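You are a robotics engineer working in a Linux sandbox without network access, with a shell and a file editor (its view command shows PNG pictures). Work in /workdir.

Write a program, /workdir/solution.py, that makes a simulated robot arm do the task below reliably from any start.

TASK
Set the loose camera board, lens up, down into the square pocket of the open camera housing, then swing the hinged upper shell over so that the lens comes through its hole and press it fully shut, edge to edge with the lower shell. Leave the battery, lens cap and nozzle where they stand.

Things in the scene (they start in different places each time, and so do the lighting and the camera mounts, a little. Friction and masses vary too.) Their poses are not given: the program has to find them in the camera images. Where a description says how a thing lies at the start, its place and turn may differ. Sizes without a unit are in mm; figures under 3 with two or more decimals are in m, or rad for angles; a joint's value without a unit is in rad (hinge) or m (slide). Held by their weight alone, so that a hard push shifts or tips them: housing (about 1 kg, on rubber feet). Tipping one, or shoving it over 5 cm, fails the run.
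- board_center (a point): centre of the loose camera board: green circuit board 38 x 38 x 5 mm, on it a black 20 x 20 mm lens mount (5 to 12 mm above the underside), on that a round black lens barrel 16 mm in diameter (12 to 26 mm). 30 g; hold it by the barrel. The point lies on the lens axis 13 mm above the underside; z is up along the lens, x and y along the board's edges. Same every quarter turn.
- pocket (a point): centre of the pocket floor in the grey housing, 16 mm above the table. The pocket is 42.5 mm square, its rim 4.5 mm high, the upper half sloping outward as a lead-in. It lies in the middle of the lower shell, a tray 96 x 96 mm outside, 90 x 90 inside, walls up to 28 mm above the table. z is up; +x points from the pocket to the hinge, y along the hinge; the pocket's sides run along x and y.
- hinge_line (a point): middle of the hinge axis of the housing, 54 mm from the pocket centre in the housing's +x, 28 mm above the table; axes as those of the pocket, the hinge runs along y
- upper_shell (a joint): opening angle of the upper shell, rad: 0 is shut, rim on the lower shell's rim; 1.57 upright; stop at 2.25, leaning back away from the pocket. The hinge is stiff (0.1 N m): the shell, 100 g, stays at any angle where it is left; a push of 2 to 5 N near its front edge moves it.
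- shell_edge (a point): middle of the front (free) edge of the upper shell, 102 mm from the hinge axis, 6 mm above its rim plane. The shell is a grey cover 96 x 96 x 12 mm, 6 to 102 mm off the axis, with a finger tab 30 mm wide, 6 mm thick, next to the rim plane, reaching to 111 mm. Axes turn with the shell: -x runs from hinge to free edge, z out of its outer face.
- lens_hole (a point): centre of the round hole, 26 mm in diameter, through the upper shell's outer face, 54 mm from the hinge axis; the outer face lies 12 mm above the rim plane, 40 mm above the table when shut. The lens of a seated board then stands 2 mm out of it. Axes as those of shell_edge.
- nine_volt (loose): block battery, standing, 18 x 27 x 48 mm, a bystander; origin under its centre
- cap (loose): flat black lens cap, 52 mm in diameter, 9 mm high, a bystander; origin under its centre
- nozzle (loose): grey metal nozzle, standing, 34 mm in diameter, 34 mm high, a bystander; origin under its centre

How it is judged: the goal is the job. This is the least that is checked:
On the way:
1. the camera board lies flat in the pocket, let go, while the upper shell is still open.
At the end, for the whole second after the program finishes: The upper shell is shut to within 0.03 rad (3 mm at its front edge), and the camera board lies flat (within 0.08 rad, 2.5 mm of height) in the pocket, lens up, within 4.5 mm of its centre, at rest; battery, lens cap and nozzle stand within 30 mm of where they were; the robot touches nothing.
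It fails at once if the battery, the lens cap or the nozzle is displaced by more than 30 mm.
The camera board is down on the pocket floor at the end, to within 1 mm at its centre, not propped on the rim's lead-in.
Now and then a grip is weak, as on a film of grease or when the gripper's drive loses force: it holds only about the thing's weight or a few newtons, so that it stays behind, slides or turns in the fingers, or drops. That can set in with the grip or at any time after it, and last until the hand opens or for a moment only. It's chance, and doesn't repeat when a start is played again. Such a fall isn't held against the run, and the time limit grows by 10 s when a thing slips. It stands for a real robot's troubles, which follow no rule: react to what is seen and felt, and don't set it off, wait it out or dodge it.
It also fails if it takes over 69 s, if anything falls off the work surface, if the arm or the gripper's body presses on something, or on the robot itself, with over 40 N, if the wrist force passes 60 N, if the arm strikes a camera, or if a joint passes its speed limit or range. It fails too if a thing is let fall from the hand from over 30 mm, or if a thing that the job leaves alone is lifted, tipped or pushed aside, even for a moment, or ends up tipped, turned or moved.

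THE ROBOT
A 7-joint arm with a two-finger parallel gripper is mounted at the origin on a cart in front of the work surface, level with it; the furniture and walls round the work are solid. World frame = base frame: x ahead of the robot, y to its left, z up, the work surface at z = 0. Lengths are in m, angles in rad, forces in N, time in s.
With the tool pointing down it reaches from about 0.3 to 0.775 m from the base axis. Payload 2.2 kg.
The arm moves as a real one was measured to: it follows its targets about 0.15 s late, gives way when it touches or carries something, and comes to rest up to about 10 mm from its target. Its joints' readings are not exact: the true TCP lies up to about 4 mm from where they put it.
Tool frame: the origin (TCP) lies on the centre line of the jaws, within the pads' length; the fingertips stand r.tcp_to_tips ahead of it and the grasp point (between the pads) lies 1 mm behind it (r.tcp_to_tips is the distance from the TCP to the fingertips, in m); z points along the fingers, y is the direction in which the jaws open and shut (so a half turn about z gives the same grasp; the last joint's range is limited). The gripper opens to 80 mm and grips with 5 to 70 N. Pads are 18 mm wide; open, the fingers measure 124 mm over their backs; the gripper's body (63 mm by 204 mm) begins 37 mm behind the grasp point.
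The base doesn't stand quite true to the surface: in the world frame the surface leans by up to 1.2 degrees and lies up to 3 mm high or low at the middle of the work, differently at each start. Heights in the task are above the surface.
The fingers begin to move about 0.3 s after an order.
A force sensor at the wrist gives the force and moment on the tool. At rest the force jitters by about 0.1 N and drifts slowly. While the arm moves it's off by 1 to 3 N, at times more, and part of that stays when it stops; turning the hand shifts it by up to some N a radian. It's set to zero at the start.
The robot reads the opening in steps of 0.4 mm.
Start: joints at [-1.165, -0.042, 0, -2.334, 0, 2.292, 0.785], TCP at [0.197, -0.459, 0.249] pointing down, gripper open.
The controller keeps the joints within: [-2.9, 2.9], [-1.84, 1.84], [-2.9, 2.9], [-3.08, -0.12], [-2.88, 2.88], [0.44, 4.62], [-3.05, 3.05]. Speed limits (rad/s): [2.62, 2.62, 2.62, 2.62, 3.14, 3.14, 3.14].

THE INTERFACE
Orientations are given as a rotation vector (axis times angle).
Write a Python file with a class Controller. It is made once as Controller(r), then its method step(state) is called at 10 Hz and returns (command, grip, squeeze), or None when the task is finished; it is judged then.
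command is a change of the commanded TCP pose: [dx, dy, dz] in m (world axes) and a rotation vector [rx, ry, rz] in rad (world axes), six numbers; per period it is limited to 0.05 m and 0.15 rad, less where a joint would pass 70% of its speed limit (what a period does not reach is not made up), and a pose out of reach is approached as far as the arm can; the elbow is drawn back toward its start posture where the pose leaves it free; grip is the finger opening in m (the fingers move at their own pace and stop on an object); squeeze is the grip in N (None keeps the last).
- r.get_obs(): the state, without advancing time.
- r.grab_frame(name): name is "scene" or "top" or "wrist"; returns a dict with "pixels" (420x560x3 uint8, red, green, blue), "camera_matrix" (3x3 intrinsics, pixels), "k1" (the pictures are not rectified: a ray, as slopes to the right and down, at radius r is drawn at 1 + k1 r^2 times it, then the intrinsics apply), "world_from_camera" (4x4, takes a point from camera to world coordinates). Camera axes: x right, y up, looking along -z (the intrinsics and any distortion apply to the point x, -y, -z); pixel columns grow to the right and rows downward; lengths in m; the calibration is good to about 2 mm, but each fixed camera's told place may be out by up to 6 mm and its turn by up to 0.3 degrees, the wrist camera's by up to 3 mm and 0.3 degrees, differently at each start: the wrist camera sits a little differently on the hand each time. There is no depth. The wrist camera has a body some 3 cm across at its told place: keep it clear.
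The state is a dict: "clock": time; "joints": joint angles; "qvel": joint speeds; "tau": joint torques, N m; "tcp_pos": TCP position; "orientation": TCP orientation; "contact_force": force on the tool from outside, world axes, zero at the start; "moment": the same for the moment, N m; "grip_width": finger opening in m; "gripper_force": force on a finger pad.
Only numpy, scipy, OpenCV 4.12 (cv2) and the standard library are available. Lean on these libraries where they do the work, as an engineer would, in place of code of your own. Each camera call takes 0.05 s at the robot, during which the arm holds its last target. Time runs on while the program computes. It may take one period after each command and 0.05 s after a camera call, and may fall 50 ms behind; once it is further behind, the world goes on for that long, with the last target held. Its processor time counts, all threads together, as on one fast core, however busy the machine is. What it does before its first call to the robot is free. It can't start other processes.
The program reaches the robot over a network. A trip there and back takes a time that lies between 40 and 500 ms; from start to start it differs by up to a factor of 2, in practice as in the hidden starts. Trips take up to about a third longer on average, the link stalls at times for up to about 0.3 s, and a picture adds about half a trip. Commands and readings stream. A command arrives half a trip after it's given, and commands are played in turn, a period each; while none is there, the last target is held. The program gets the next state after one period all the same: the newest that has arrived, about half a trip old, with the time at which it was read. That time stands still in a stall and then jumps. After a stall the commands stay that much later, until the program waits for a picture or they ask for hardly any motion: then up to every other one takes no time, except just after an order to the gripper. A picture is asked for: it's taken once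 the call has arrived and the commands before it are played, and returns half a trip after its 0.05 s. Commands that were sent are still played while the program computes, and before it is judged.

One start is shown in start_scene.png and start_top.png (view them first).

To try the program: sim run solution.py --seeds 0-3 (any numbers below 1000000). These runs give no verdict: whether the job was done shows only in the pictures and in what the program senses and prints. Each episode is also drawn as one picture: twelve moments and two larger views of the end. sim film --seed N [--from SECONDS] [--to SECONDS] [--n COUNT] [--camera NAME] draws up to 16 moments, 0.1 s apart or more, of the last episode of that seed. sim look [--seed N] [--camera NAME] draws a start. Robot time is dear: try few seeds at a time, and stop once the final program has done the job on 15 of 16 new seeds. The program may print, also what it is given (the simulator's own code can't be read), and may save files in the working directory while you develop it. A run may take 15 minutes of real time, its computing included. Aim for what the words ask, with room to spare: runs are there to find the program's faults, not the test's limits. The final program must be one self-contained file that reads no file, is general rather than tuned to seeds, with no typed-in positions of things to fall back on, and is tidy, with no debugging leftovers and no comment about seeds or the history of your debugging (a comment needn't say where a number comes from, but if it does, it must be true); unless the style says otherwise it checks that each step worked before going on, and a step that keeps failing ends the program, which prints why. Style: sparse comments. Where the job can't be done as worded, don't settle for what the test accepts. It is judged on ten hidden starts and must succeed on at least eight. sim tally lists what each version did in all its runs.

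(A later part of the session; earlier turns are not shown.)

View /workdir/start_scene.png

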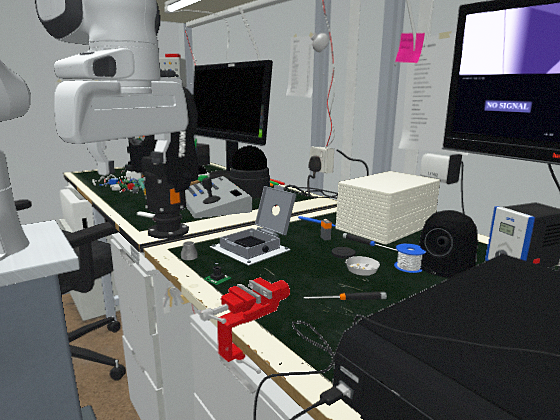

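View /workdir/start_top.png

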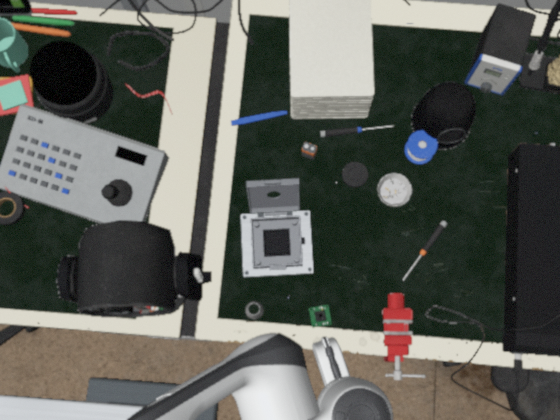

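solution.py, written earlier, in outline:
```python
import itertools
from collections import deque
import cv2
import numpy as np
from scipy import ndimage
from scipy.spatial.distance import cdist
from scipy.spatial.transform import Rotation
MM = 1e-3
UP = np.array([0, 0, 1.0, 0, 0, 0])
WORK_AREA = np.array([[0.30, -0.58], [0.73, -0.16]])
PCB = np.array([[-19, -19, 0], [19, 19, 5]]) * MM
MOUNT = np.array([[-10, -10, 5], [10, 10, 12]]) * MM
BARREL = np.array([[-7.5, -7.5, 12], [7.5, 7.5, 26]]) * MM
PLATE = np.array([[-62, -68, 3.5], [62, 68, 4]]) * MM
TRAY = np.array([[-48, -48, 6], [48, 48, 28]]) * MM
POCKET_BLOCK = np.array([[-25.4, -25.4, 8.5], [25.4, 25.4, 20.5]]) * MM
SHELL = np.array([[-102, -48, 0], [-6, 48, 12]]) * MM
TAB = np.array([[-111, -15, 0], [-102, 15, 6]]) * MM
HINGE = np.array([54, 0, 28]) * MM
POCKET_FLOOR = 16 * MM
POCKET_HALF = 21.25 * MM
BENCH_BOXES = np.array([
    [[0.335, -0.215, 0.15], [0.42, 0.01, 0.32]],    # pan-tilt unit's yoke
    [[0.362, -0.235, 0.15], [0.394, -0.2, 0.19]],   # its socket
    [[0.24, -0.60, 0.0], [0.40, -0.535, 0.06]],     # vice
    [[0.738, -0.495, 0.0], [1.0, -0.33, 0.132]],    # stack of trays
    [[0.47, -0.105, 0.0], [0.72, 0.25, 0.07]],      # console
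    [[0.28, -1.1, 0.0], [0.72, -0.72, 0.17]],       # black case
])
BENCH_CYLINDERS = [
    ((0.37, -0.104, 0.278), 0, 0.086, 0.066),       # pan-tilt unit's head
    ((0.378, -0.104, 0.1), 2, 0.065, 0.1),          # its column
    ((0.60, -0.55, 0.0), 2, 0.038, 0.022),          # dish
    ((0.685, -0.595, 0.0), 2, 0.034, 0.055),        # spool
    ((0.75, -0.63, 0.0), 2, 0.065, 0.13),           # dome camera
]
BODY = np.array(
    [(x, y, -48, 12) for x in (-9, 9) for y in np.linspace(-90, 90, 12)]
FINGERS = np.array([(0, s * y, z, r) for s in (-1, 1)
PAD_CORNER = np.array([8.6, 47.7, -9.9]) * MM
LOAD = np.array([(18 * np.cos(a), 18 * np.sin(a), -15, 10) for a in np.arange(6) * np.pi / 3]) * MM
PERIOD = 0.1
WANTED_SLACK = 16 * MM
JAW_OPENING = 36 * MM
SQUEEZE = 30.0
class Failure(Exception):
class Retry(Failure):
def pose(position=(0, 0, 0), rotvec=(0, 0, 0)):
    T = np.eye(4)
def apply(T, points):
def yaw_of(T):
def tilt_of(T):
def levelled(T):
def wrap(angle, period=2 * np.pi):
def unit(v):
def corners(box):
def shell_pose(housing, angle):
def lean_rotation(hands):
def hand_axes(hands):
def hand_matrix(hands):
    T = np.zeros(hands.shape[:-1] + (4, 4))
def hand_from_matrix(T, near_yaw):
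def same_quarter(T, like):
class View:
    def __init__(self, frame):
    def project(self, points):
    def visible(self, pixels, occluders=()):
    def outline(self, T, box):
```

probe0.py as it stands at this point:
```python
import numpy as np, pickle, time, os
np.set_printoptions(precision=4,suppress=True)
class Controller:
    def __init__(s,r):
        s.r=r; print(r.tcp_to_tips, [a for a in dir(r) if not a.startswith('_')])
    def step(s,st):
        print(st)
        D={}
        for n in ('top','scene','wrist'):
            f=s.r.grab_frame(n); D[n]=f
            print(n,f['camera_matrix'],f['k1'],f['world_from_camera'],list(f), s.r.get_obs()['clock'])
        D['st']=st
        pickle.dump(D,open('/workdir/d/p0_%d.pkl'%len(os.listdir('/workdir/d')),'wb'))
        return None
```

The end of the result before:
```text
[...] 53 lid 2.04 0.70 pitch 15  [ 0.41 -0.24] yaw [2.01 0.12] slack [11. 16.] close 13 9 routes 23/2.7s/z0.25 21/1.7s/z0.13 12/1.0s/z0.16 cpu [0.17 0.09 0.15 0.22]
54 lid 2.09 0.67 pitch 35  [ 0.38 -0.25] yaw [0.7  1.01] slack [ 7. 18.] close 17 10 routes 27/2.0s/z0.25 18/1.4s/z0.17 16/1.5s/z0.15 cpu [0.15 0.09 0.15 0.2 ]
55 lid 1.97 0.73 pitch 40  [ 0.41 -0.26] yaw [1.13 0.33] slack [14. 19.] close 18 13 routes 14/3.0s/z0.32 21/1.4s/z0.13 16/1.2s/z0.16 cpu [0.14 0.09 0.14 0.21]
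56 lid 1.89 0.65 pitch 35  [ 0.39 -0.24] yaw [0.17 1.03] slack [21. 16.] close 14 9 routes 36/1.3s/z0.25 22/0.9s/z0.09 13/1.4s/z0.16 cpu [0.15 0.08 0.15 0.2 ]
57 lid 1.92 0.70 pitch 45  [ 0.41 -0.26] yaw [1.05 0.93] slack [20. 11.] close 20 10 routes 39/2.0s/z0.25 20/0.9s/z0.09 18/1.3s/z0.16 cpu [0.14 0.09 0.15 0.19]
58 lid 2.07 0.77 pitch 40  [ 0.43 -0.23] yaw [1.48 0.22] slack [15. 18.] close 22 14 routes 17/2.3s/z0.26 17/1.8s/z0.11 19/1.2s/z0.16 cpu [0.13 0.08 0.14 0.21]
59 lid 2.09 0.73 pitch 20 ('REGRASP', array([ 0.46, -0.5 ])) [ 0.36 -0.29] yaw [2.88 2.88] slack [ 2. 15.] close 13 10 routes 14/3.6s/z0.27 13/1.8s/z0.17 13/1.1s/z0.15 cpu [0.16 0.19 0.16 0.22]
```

```bash
cd /workdir; cat > dbg_tail.py <<'E'

import pickle, os
np.set_printoptions(precision=1,suppress=True,linewidth=200)
_C=Controller;_fo=fit_outline;_fs=fit_shell_angle;_V=View;FITS=[];FR=[]
class View(_V):
    def __init__(s,f): super().__init__(f); FR.append(f); s.i=len(FR)-1
def fit_outline(view,image,parts,guess,spread,occ,*a):
    T,q=_fo(view,image,parts,guess,spread,occ,*a);FITS.append((view.i,[p[0] for p in parts],guess,T,q,occ(T)))
    print('    fit',view.i,'HB'[len(parts)==1],'%.2f'%q,T[:3,3]*1e3,np.degrees(Rotation.from_matrix(T[:3,:3]).as_euler('zyx')),'d',(T-guess)[:3,3]*1e3);return T,q
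def fit_shell_angle(v,h,a):
    r=_fs(v,h,a);print('    shell %.3f %.2f'%r);T=shell_pose(h,r[0]);FITS.append((v[0].i,[SHELL],h,T,r[1],[]));return r
class Controller(_C):
    log=[]
    def step(s,st):
        try: o=super().step(st)
        except Exception:
            import traceback;print(traceback.format_exc());o=None
        s.log.append((st,s.target,s.trim))
        if o is None or st['clock']>68.5 and len(s.log)%30==0:
            g=[(round(1e3*s.space.arm_gap(hand_from_matrix(pose(l[0]['tcp_pos'],l[0]['orientation']),l[1][5])[None],elbow_swivel(l[0]['joints']))),l[0]['clock']) for l in s.log]
            n=len([x for x in os.listdir('/workdir/d') if x[0]=='r']);print('END',n,'min arm gap',min(g),'q7 %.2f'%max(abs(l[0]['joints'][6]) for l in s.log),'shift',(s.mount-s.told_mount)[:3,3]*1e3)
            pickle.dump((s.log,FR,FITS),open('/workdir/d/r%d.pkl'%n,'wb'))
        return o
def _w(n):
    f=getattr(_C,n)
    def g(s,*a,**k):
        t=s.state['clock'];r=yield from f(s,*a,**k)
        print('%.1f %s %.1fs'%(s.state['clock'],n,s.state['clock']-t),'HIT' if r else '',(s.target[:3]*1e3).round(),np.degrees(s.target[3:]).round(),'err',(s.hand()-s.target)*1e3,'F',s.force(),'w %.1f'%(1e3*s.state['grip_width']));return r
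    setattr(Controller,n,g)
for n in ('follow','settle','set_jaws'): _w(n)
E
cat > show.py <<'E'
from solution import *
import pickle,sys
L,FR,FITS=pickle.load(open(f'd/r{sys.argv[1]}.pkl','rb'));I=[]
for i,f in enumerate(FR):
    if i<2 or (len(sys.argv)>2 and str(i) not in sys.argv[2:]): continue
    v=View(f);m=f['pixels'][...,::-1].copy();last={(len(x[1]),x[1][0][0,0]):x for x in FITS if x[0]==i}
    for _,B,g,T,q,occ in last.values():
        for b in B:
            p=v.project(apply(T,v.outline(T,b)[0]))
            for u in p[v.visible(p,occ)]: cv2.circle(m,tuple(u.round().astype(int)),1,(0,0,255),-1)
    cv2.putText(m,str(i),(5,20),0,.7,(0,255,255),2);I.append(m)
I+=[0*m]*(-len(I)%3);cv2.imwrite('m.png',np.vstack([np.hstack(I[i:i+3]) for i in range(0,len(I),3)]))
E
cat solution.py dbg_tail.py > dev.py; sim run dev.py --seeds 0; python3 show.py 0
```

View /workdir/m.png

```text
seed 0: ran (68.81 s, 1.2 s of it while the program computed)
  peaks (forces smoothed over 0.04 s; joint_speed as a share of its limit): {'wrist_N': 11.98, 'joint_speed': 0.39}
  printed:
        fit 1 H 0.92 [ 564.9 -239.6   -0. ] [-19.6  -0.    0. ] d [ 0.9  0.4 -0. ]
        shell 2.104 0.73
    2.8 follow 2.8s  [ 548. -291.  210.] [   8.   -8. -138.] err [-29.4  -3.9   6.6 -12.3  31.4 125.1] F [ 2.8 -1.3 -0.2] w 35.9
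        fit 2 H 0.84 [ 562.5 -240.8    3.3] [-19.2  -0.2   0.1] d [-2.4 -1.2  3.3]
        fit 2 H 0.84 [ 562.4 -240.8    3.5] [-19.2  -0.2   0.1] d [-0.1 -0.1  0.2]
        shell 2.069 0.46
    7.6 follow 4.5s  [ 428. -332.   67.] [55. -5. 85.] err [   0.5    2.     1.7  -48.   -11.3 -136.2] F [-1.7 -2.6 -2.5] w 35.9
    7.9 settle 0.3s  [ 428. -332.   67.] [55. -5. 85.] err [ -0.4   0.6  -0.6 -24.  -10.8 -30. ] F [-1.8 -2.3 -1.3] w 35.9
        fit 3 B 0.97 [ 428.4 -295.     2.1] [19.7 -0.1 -0.1] d [ 0.4  1.  -1.4]
    9.4 follow 1.6s  [ 428. -295.   40.] [55. -5. 85.] err [-1.3 -3.   5.  31.  29.7 34.6] F [-1.7 -2.7 -1.3] w 35.9
    10.6 settle 1.1s  [ 428. -295.   40.] [55. -5. 85.] err [ 1.4 -0.3 -1.5 -0.1 -8.  -7.2] F [-1.9 -2.9 -1.3] w 35.9
        fit 4 B 1.00 [ 428.9 -295.9    3.3] [19.6 -0.1 -0.1] d [ 0.5 -0.9  1.2]
    11.9 follow 1.4s  [ 429. -296.   29.] [55. -5. 85.] err [ -3.1   0.8   7.4 -13.    4.3  -0.3] F [-1.2 -3.3 -1.8] w 35.9
    13.9 settle 2.0s  [ 429. -296.   29.] [55. -5. 85.] err [ 2.2 -1.5 -2.8 -7.9 -7.7 -2.8] F [-2.5 -2.9 -1.3] w 35.9
    14.9 set_jaws 1.0s  [ 429. -296.   29.] [55. -5. 85.] err [ 1.5 -0.3 -0.6  4.6 -3.1 -0.4] F [-1.9 -2.9 -0. ] w 15.1
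    16.4 follow 1.4s  [ 425. -333.   67.] [55. -5. 85.] err [ 4.7  4.1 -8.2  1.  -9.8  8.4] F [-1.6 -3.6 -1.6] w 15.1
    17.6 follow 1.3s  [ 537. -267.   83.] [ 40. -38.  46.] err [-19.5 -14.6  -6.6  62.7 134.3 177.2] F [-1.6 -0.7 -2.9] w 15.1
    18.8 settle 1.1s  [ 537. -267.   83.] [ 40. -38.  46.] err [  2.3  -0.4   0.9 -12.5 -29.6 -38.8] F [-2.  -2.  -1.6] w 15.1
        fit 5 B 0.00 [ 537.  -266.2   60.2] [-21.1  -0.1   0.5] d [0. 0. 0.]
        fit 5 B 0.00 [ 537.  -266.2   60.2] [-21.1  -0.1   0.5] d [0. 0. 0.]
        fit 5 B 0.00 [ 537.  -266.2   60.2] [-49.7  -0.1   0.5] d [0. 0. 0.]
        fit 5 B 0.00 [ 537.  -266.2   60.2] [ 7.6 -0.1  0.5] d [0. 0. 0.]
        fit 5 B 0.00 [ 531.7 -271.3   61.3] [-19.8  12.3 -11.6] d [0. 0. 0.]
        fit 5 B 0.00 [ 531.7 -271.3   61.3] [-48.4  12.3 -11.6] d [0. 0. 0.]
        fit 5 B 0.00 [ 531.7 -271.3   61.3] [  8.9  12.3 -11.6] d [0. 0. 0.]
        fit 5 B 0.00 [ 542.4 -261.1   61.5] [-19.7 -12.4  12.6] d [0. 0. 0.]
        fit 5 B 0.00 [ 542.4 -261.1   61.5] [-48.4 -12.4  12.6] d [0. 0. 0.]
        fit 5 B 0.00 [ 542.4 -261.1   61.5] [  8.9 -12.4  12.6] d [0. 0. 0.]
    Trying again: the board does not show in the fingers
    21.3 follow 2.5s HIT [ 537. -267.   40.] [ 40. -38.  46.] err [ -6.2   3.   15.4 -23.4 -15.8 -56.5] F [-3.4 -0.1  6.3] w 15.1
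    22.3 set_jaws 1.0s  [ 537. -267.   40.] [ 40. -38.  46.] err [ -5.1   4.3  14.6 -20.9 -16.4 -52.2] F [-2.4  0.8  4.1] w 35.9
    23.7 follow 1.4s  [ 505. -289.   93.] [ 38. -39.  43.] err [  5.2  -1.6  -2.3 -54.2 -26.1 -42.1] F [-3.8 -1.9 -1. ] w 35.9
        fit 6 B 0.61 [ 541.7 -265.     2.9] [-13.7   0.   -0. ] d [-2.3  1.  -0.6]
        fit 6 B 1.00 [ 539.1 -270.7   24.6] [-14.1   4.5 -19.3] d [-4.9 -4.7 21.1]
        fit 6 B 0.61 [ 542.3 -263.9    1.5] [-12.   -9.5  17.1] d [-1.7  2.1 -2. ]
        fit 6 B 1.00 [ 539.  -270.8   24.8] [-14.1   4.5 -19.7] d [-5.  -4.8 21.3]
        fit 6 B 0.98 [ 539.4 -270.4   23.4] [-14.1   3.5 -18.8] d [-4.6 -4.4 19.9]
        fit 6 B 0.44 [ 543.1 -266.7    8.2] [-21.  -15.5  -9.8] d [-0.9 -0.7  4.8]
        fit 6 B 0.60 [ 539.4 -268.4   25.2] [-12.9   0.   -0. ] d [-0.6  1.6  1.7]
        fit 6 B 1.00 [ 538.8 -271.    25.8] [-14.    4.7 -19.9] d [-1.2 -1.   2.4]
        fit 6 B 0.51 [ 539.5 -267.9   25.8] [-11.9  -4.   13.6] d [-0.5  2.1  2.3]
        fit 6 B 1.00 [ 538.8 -271.1   25.9] [-14.    5.1 -20.3] d [-1.2 -1.1  2.5]
        fit 6 B 1.00 [ 538.8 -271.    25.7] [-13.9   5.7 -19.4] d [-1.2 -1.   2.2]
        fit 6 B 0.69 [ 539.8 -269.6   23.7] [-13.2  -7.2 -12.5] d [-0.2  0.4  0.2]
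    25.9 follow 2.0s  [ 522. -282.   97.] [ 27. -25.  59.] err [  2.8   7.7  -1.9  71.8 -78.   74.2] F [-0.7 -2.6 -0.8] w 35.9
    26.2 settle 0.4s  [ 522. -282.   97.] [ 27. -25.  59.] err [  0.6  -0.8   2.    9.8 -22.   -9.8] F [-2.2 -2.9 -1.1] w 35.9
        fit 7 H 0.78 [ 560.6 -241.3    3.5] [-19.   -0.2   0.2] d [-1.8 -0.5  0. ]
        fit 7 B 0.83 [ 537.7 -272.4   22.9] [-14.2  -0.    0. ] d [-0.3 -0.4 -1.7]
        fit 7 B 0.90 [ 537.7 -272.6   23.4] [-14.    4.8  -2.9] d [-0.3 -0.6 -1.2]
        fit 7 B 0.80 [ 537.7 -272.    24.8] [-13.7  -3.7  16.4] d [-0.3 -0.   0.2]
        fit 7 B 0.99 [ 537.7 -272.9   27.4] [-13.1   5.2 -20. ] d [-0.3 -0.9  2.8]
        fit 7 B 0.89 [ 537.8 -272.7   24.9] [-13.9   8.1  -6. ] d [-0.2 -0.7  0.3]
        fit 7 B 0.88 [ 538.6 -272.8   25.8] [-14.5 -13.1 -11.7] d [ 0.6 -0.8  1.2]
    27.9 follow 1.6s  [ 540. -264.   63.] [ 27. -24.  59.] err [-12.9  -2.8  13.5 -12.3  19.   -8.9] F [-1.9 -3.2 -1.4] w 35.9
    29.9 settle 2.0s  [ 540. -264.   63.] [ 27. -24.  59.] err [  6.6  -4.5  -2.4  -2.7 -12.6   2.8] F [-2.  -2.8 -1.3] w 35.9
        fit 8 H 0.77 [ 560.7 -241.5    3.9] [-19.1  -0.2   0.2] d [ 0.1 -0.2  0.4]
        fit 8 B 1.00 [ 537.6 -273.5   27.4] [-13.6   5.2 -20. ] d [-0.1 -0.6  0. ]
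    31.5 follow 1.6s  [ 540. -265.   51.] [ 26. -24.  59.] err [-2.4  2.2  5.  14.8  3.8 10.5] F [-2.4 -2.5 -0.7] w 35.9
    33.3 settle 1.8s  [ 540. -265.   51.] [ 26. -24.  59.] err [-0.4  0.4 -0.5 -4.  -2.6  2.1] F [-2.  -2.4 -1.2] w 35.9
    34.2 set_jaws 0.9s  [ 540. -265.   51.] [ 26. -24.  59.] err [ 1.4 -0.  -0.4 -3.6 -5.4  0.2] F [-2.2 -2.7 -0.9] w 18.9
    35.6 follow 1.4s  [ 522. -284.  100.] [ 26. -24.  59.] err [ 15.5  -3.9 -12.5 -25.9 -35.2 -16.2] F [-2.5 -3.  -1. ] w 18.9
    36.4 follow 0.8s  [ 539. -270.   83.] [ 43. -35.  51.] err [ -10.9   -2.5    5.8 -126.3   89.6   34.7] F [-3.1 -0.6 -2.9] w 18.9
    36.9 settle 0.5s  [ 539. -270.   83.] [ 43. -35.  51.] err [  1.5  -0.8  -3.  -18.6  12.2 -11.6] F [-1.3 -2.  -2.1] w 18.9
        fit 9 B 0.92 [ 540.1 -270.1   57. ] [-18.8   0.5   0.4] d [-0.  -0.2 -0. ]
        fit 9 H 0.67 [ 561. -241.    4.] [-19.   -0.2   0.2] d [0.2 0.5 0.1]
    38.4 follow 1.5s  [ 562. -241.   57.] [ 42. -36.  50.] err [ -4.4  -1.4   9.5  51.2 -10.8   6.8] F [-2.2 -2.5 -1.2] w 18.9
    40.4 settle 2.0s  [ 562. -241.   57.] [ 42. -36.  50.] err [ 1.5 -0.2 -2.7 -6.  -4.2 -3.5] F [-1.9 -2.  -1.6] w 18.9
        fit 10 B 0.92 [ 562.5 -241.4   29.2] [-19.4  -0.3   0. ] d [ 0.1 -0.   0. ]
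        fit 10 H 0.64 [ 561.2 -241.1    4. ] [-19.1  -0.2   0.3] d [ 0.2 -0.1  0. ]
    41.4 follow 1.0s  [ 562. -241.   53.] [ 42. -36.  50.] err [ 0.6 -0.6  0.6 -7.3 -2.8 -4.5] F [-1.7 -2.1 -1.7] w 18.9
    41.6 settle 0.2s  [ 562. -241.   53.] [ 42. -36.  50.] err [ 0.2 -0.6  0.2 -7.3 -2.2 -5.1] F [-1.7 -2.  -1.6] w 18.9
    43.4 follow 1.8s  [ 562. -241.   37.] [ 42. -36.  50.] err [-2.9  1.5  7.   1.1  0.9 -0.5] F [-2.5 -0.8  1.2] w 18.9
    44.4 set_jaws 1.0s  [ 562. -241.   37.] [ 42. -36.  50.] err [-0.7  0.8  5.1  2.7 -2.9 -1.7] F [-2.  -2.2 -1.5] w 35.9
    45.6 follow 1.2s  [ 538. -269.   80.] [ 43. -36.  50.] err [ 15.6   1.8  -9.4 -11.1 -26.7   4.7] F [-2.  -3.  -1.7] w 35.9
        fit 11 H 0.83 [ 560.7 -241.6    4.4] [-19.2  -0.3   0.3] d [-0.5 -0.4  0.3]
        fit 11 B 0.99 [ 561.5 -241.5   18.6] [-20.2   0.   -0.1] d [-0.5  0.5 -0.4]
    48.8 follow 3.0s  [ 687. -316.  100.] [ 11.   0. 161.] err [  -2.3    5.8   14.9   60.7  -59.9 -167.3] F [ 1.1 -5.  -1.4] w 0.4
    49.1 settle 0.4s  [ 687. -316.  100.] [ 11.   0. 161.] err [ -0.3   1.9   1.7  15.5 -14.6 -12.1] F [ 0.7 -3.8  0.1] w 0.4
    53.4 follow 4.2s  [ 523. -258.   65.] [ 19.  13. 161.] err [ -3.   -1.2   6.9 -34.7   0.7   5.3] F [ 1.1 -4.1 -0.6] w 0.4
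    55.6 follow 1.9s HIT [ 523. -258.   44.] [ 19.  13. 161.] err [ -7.6   2.2  13.2 -16.3  17.4   6.8] F [-0.1 -4.1  7.4] w 0.4
    57.1 follow 1.2s  [ 526. -270.  110.] [ 18.  14. 161.] err [ -1.8   3.1  -7.9 -11.7 -14.1   2.6] F [ 0.5 -3.1  0.5] w 0.4
    58.0 follow 1.0s  [ 571. -252.  223.] [  4.   4. 138.] err [ -6.8  -1.6 -20.2 108.4  55.6 162.3] F [ 1.6 -5.9  2.3] w 46.1
        shell 0.030 0.55
    60.2 follow 1.9s  [ 531. -232.   90.] [ 37.   0. 138.] err [  -5.    -5.6   14.6 -116.4   39.6  -12.3] F [ 1.6 -1.4 -2.5] w 20.0
    60.7 settle 0.4s  [ 531. -232.   90.] [ 37.   0. 138.] err [ -2.7  -0.8  -0.6 -31.1   6.7  -5.2] F [ 0.6 -3.9 -1.4] w 0.4
    61.7 follow 1.0s  [ 530. -231.   62.] [ 37.   0. 138.] err [-1.2  4.   8.5 29.2  7.3  3.8] F [-0.2 -3.8 -1.9] w 0.4
    63.6 follow 1.6s HIT [ 530. -231.   45.] [ 37.   0. 138.] err [ 0.7  4.9 15.  48.8 -7.5 -4.1] F [-1.5 -3.7  7.1] w 0.4
    65.1 follow 1.2s  [ 530. -255.  106.] [ 40.  -0. 138.] err [  8.1   5.2  -7.2  26.1 -34.8   8. ] F [-0.3 -3.5 -0.8] w 0.4
    66.2 follow 1.1s  [ 586. -272.  222.] [ 12.   8. 126.] err [ -8.    8.5 -24.1 190.1 -90.7  85.7] F [-0.6 -4.6 -1.5] w 55.9
        shell 0.020 0.55
    The board is seated and the shell is shut.
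    END 0 min arm gap (5, 28.1917) q7 2.60 shift [ 1.6 -1.3  0.9]
seed 0 drawn, picture: /workdir/pics/film_6_0.png
1 run
```

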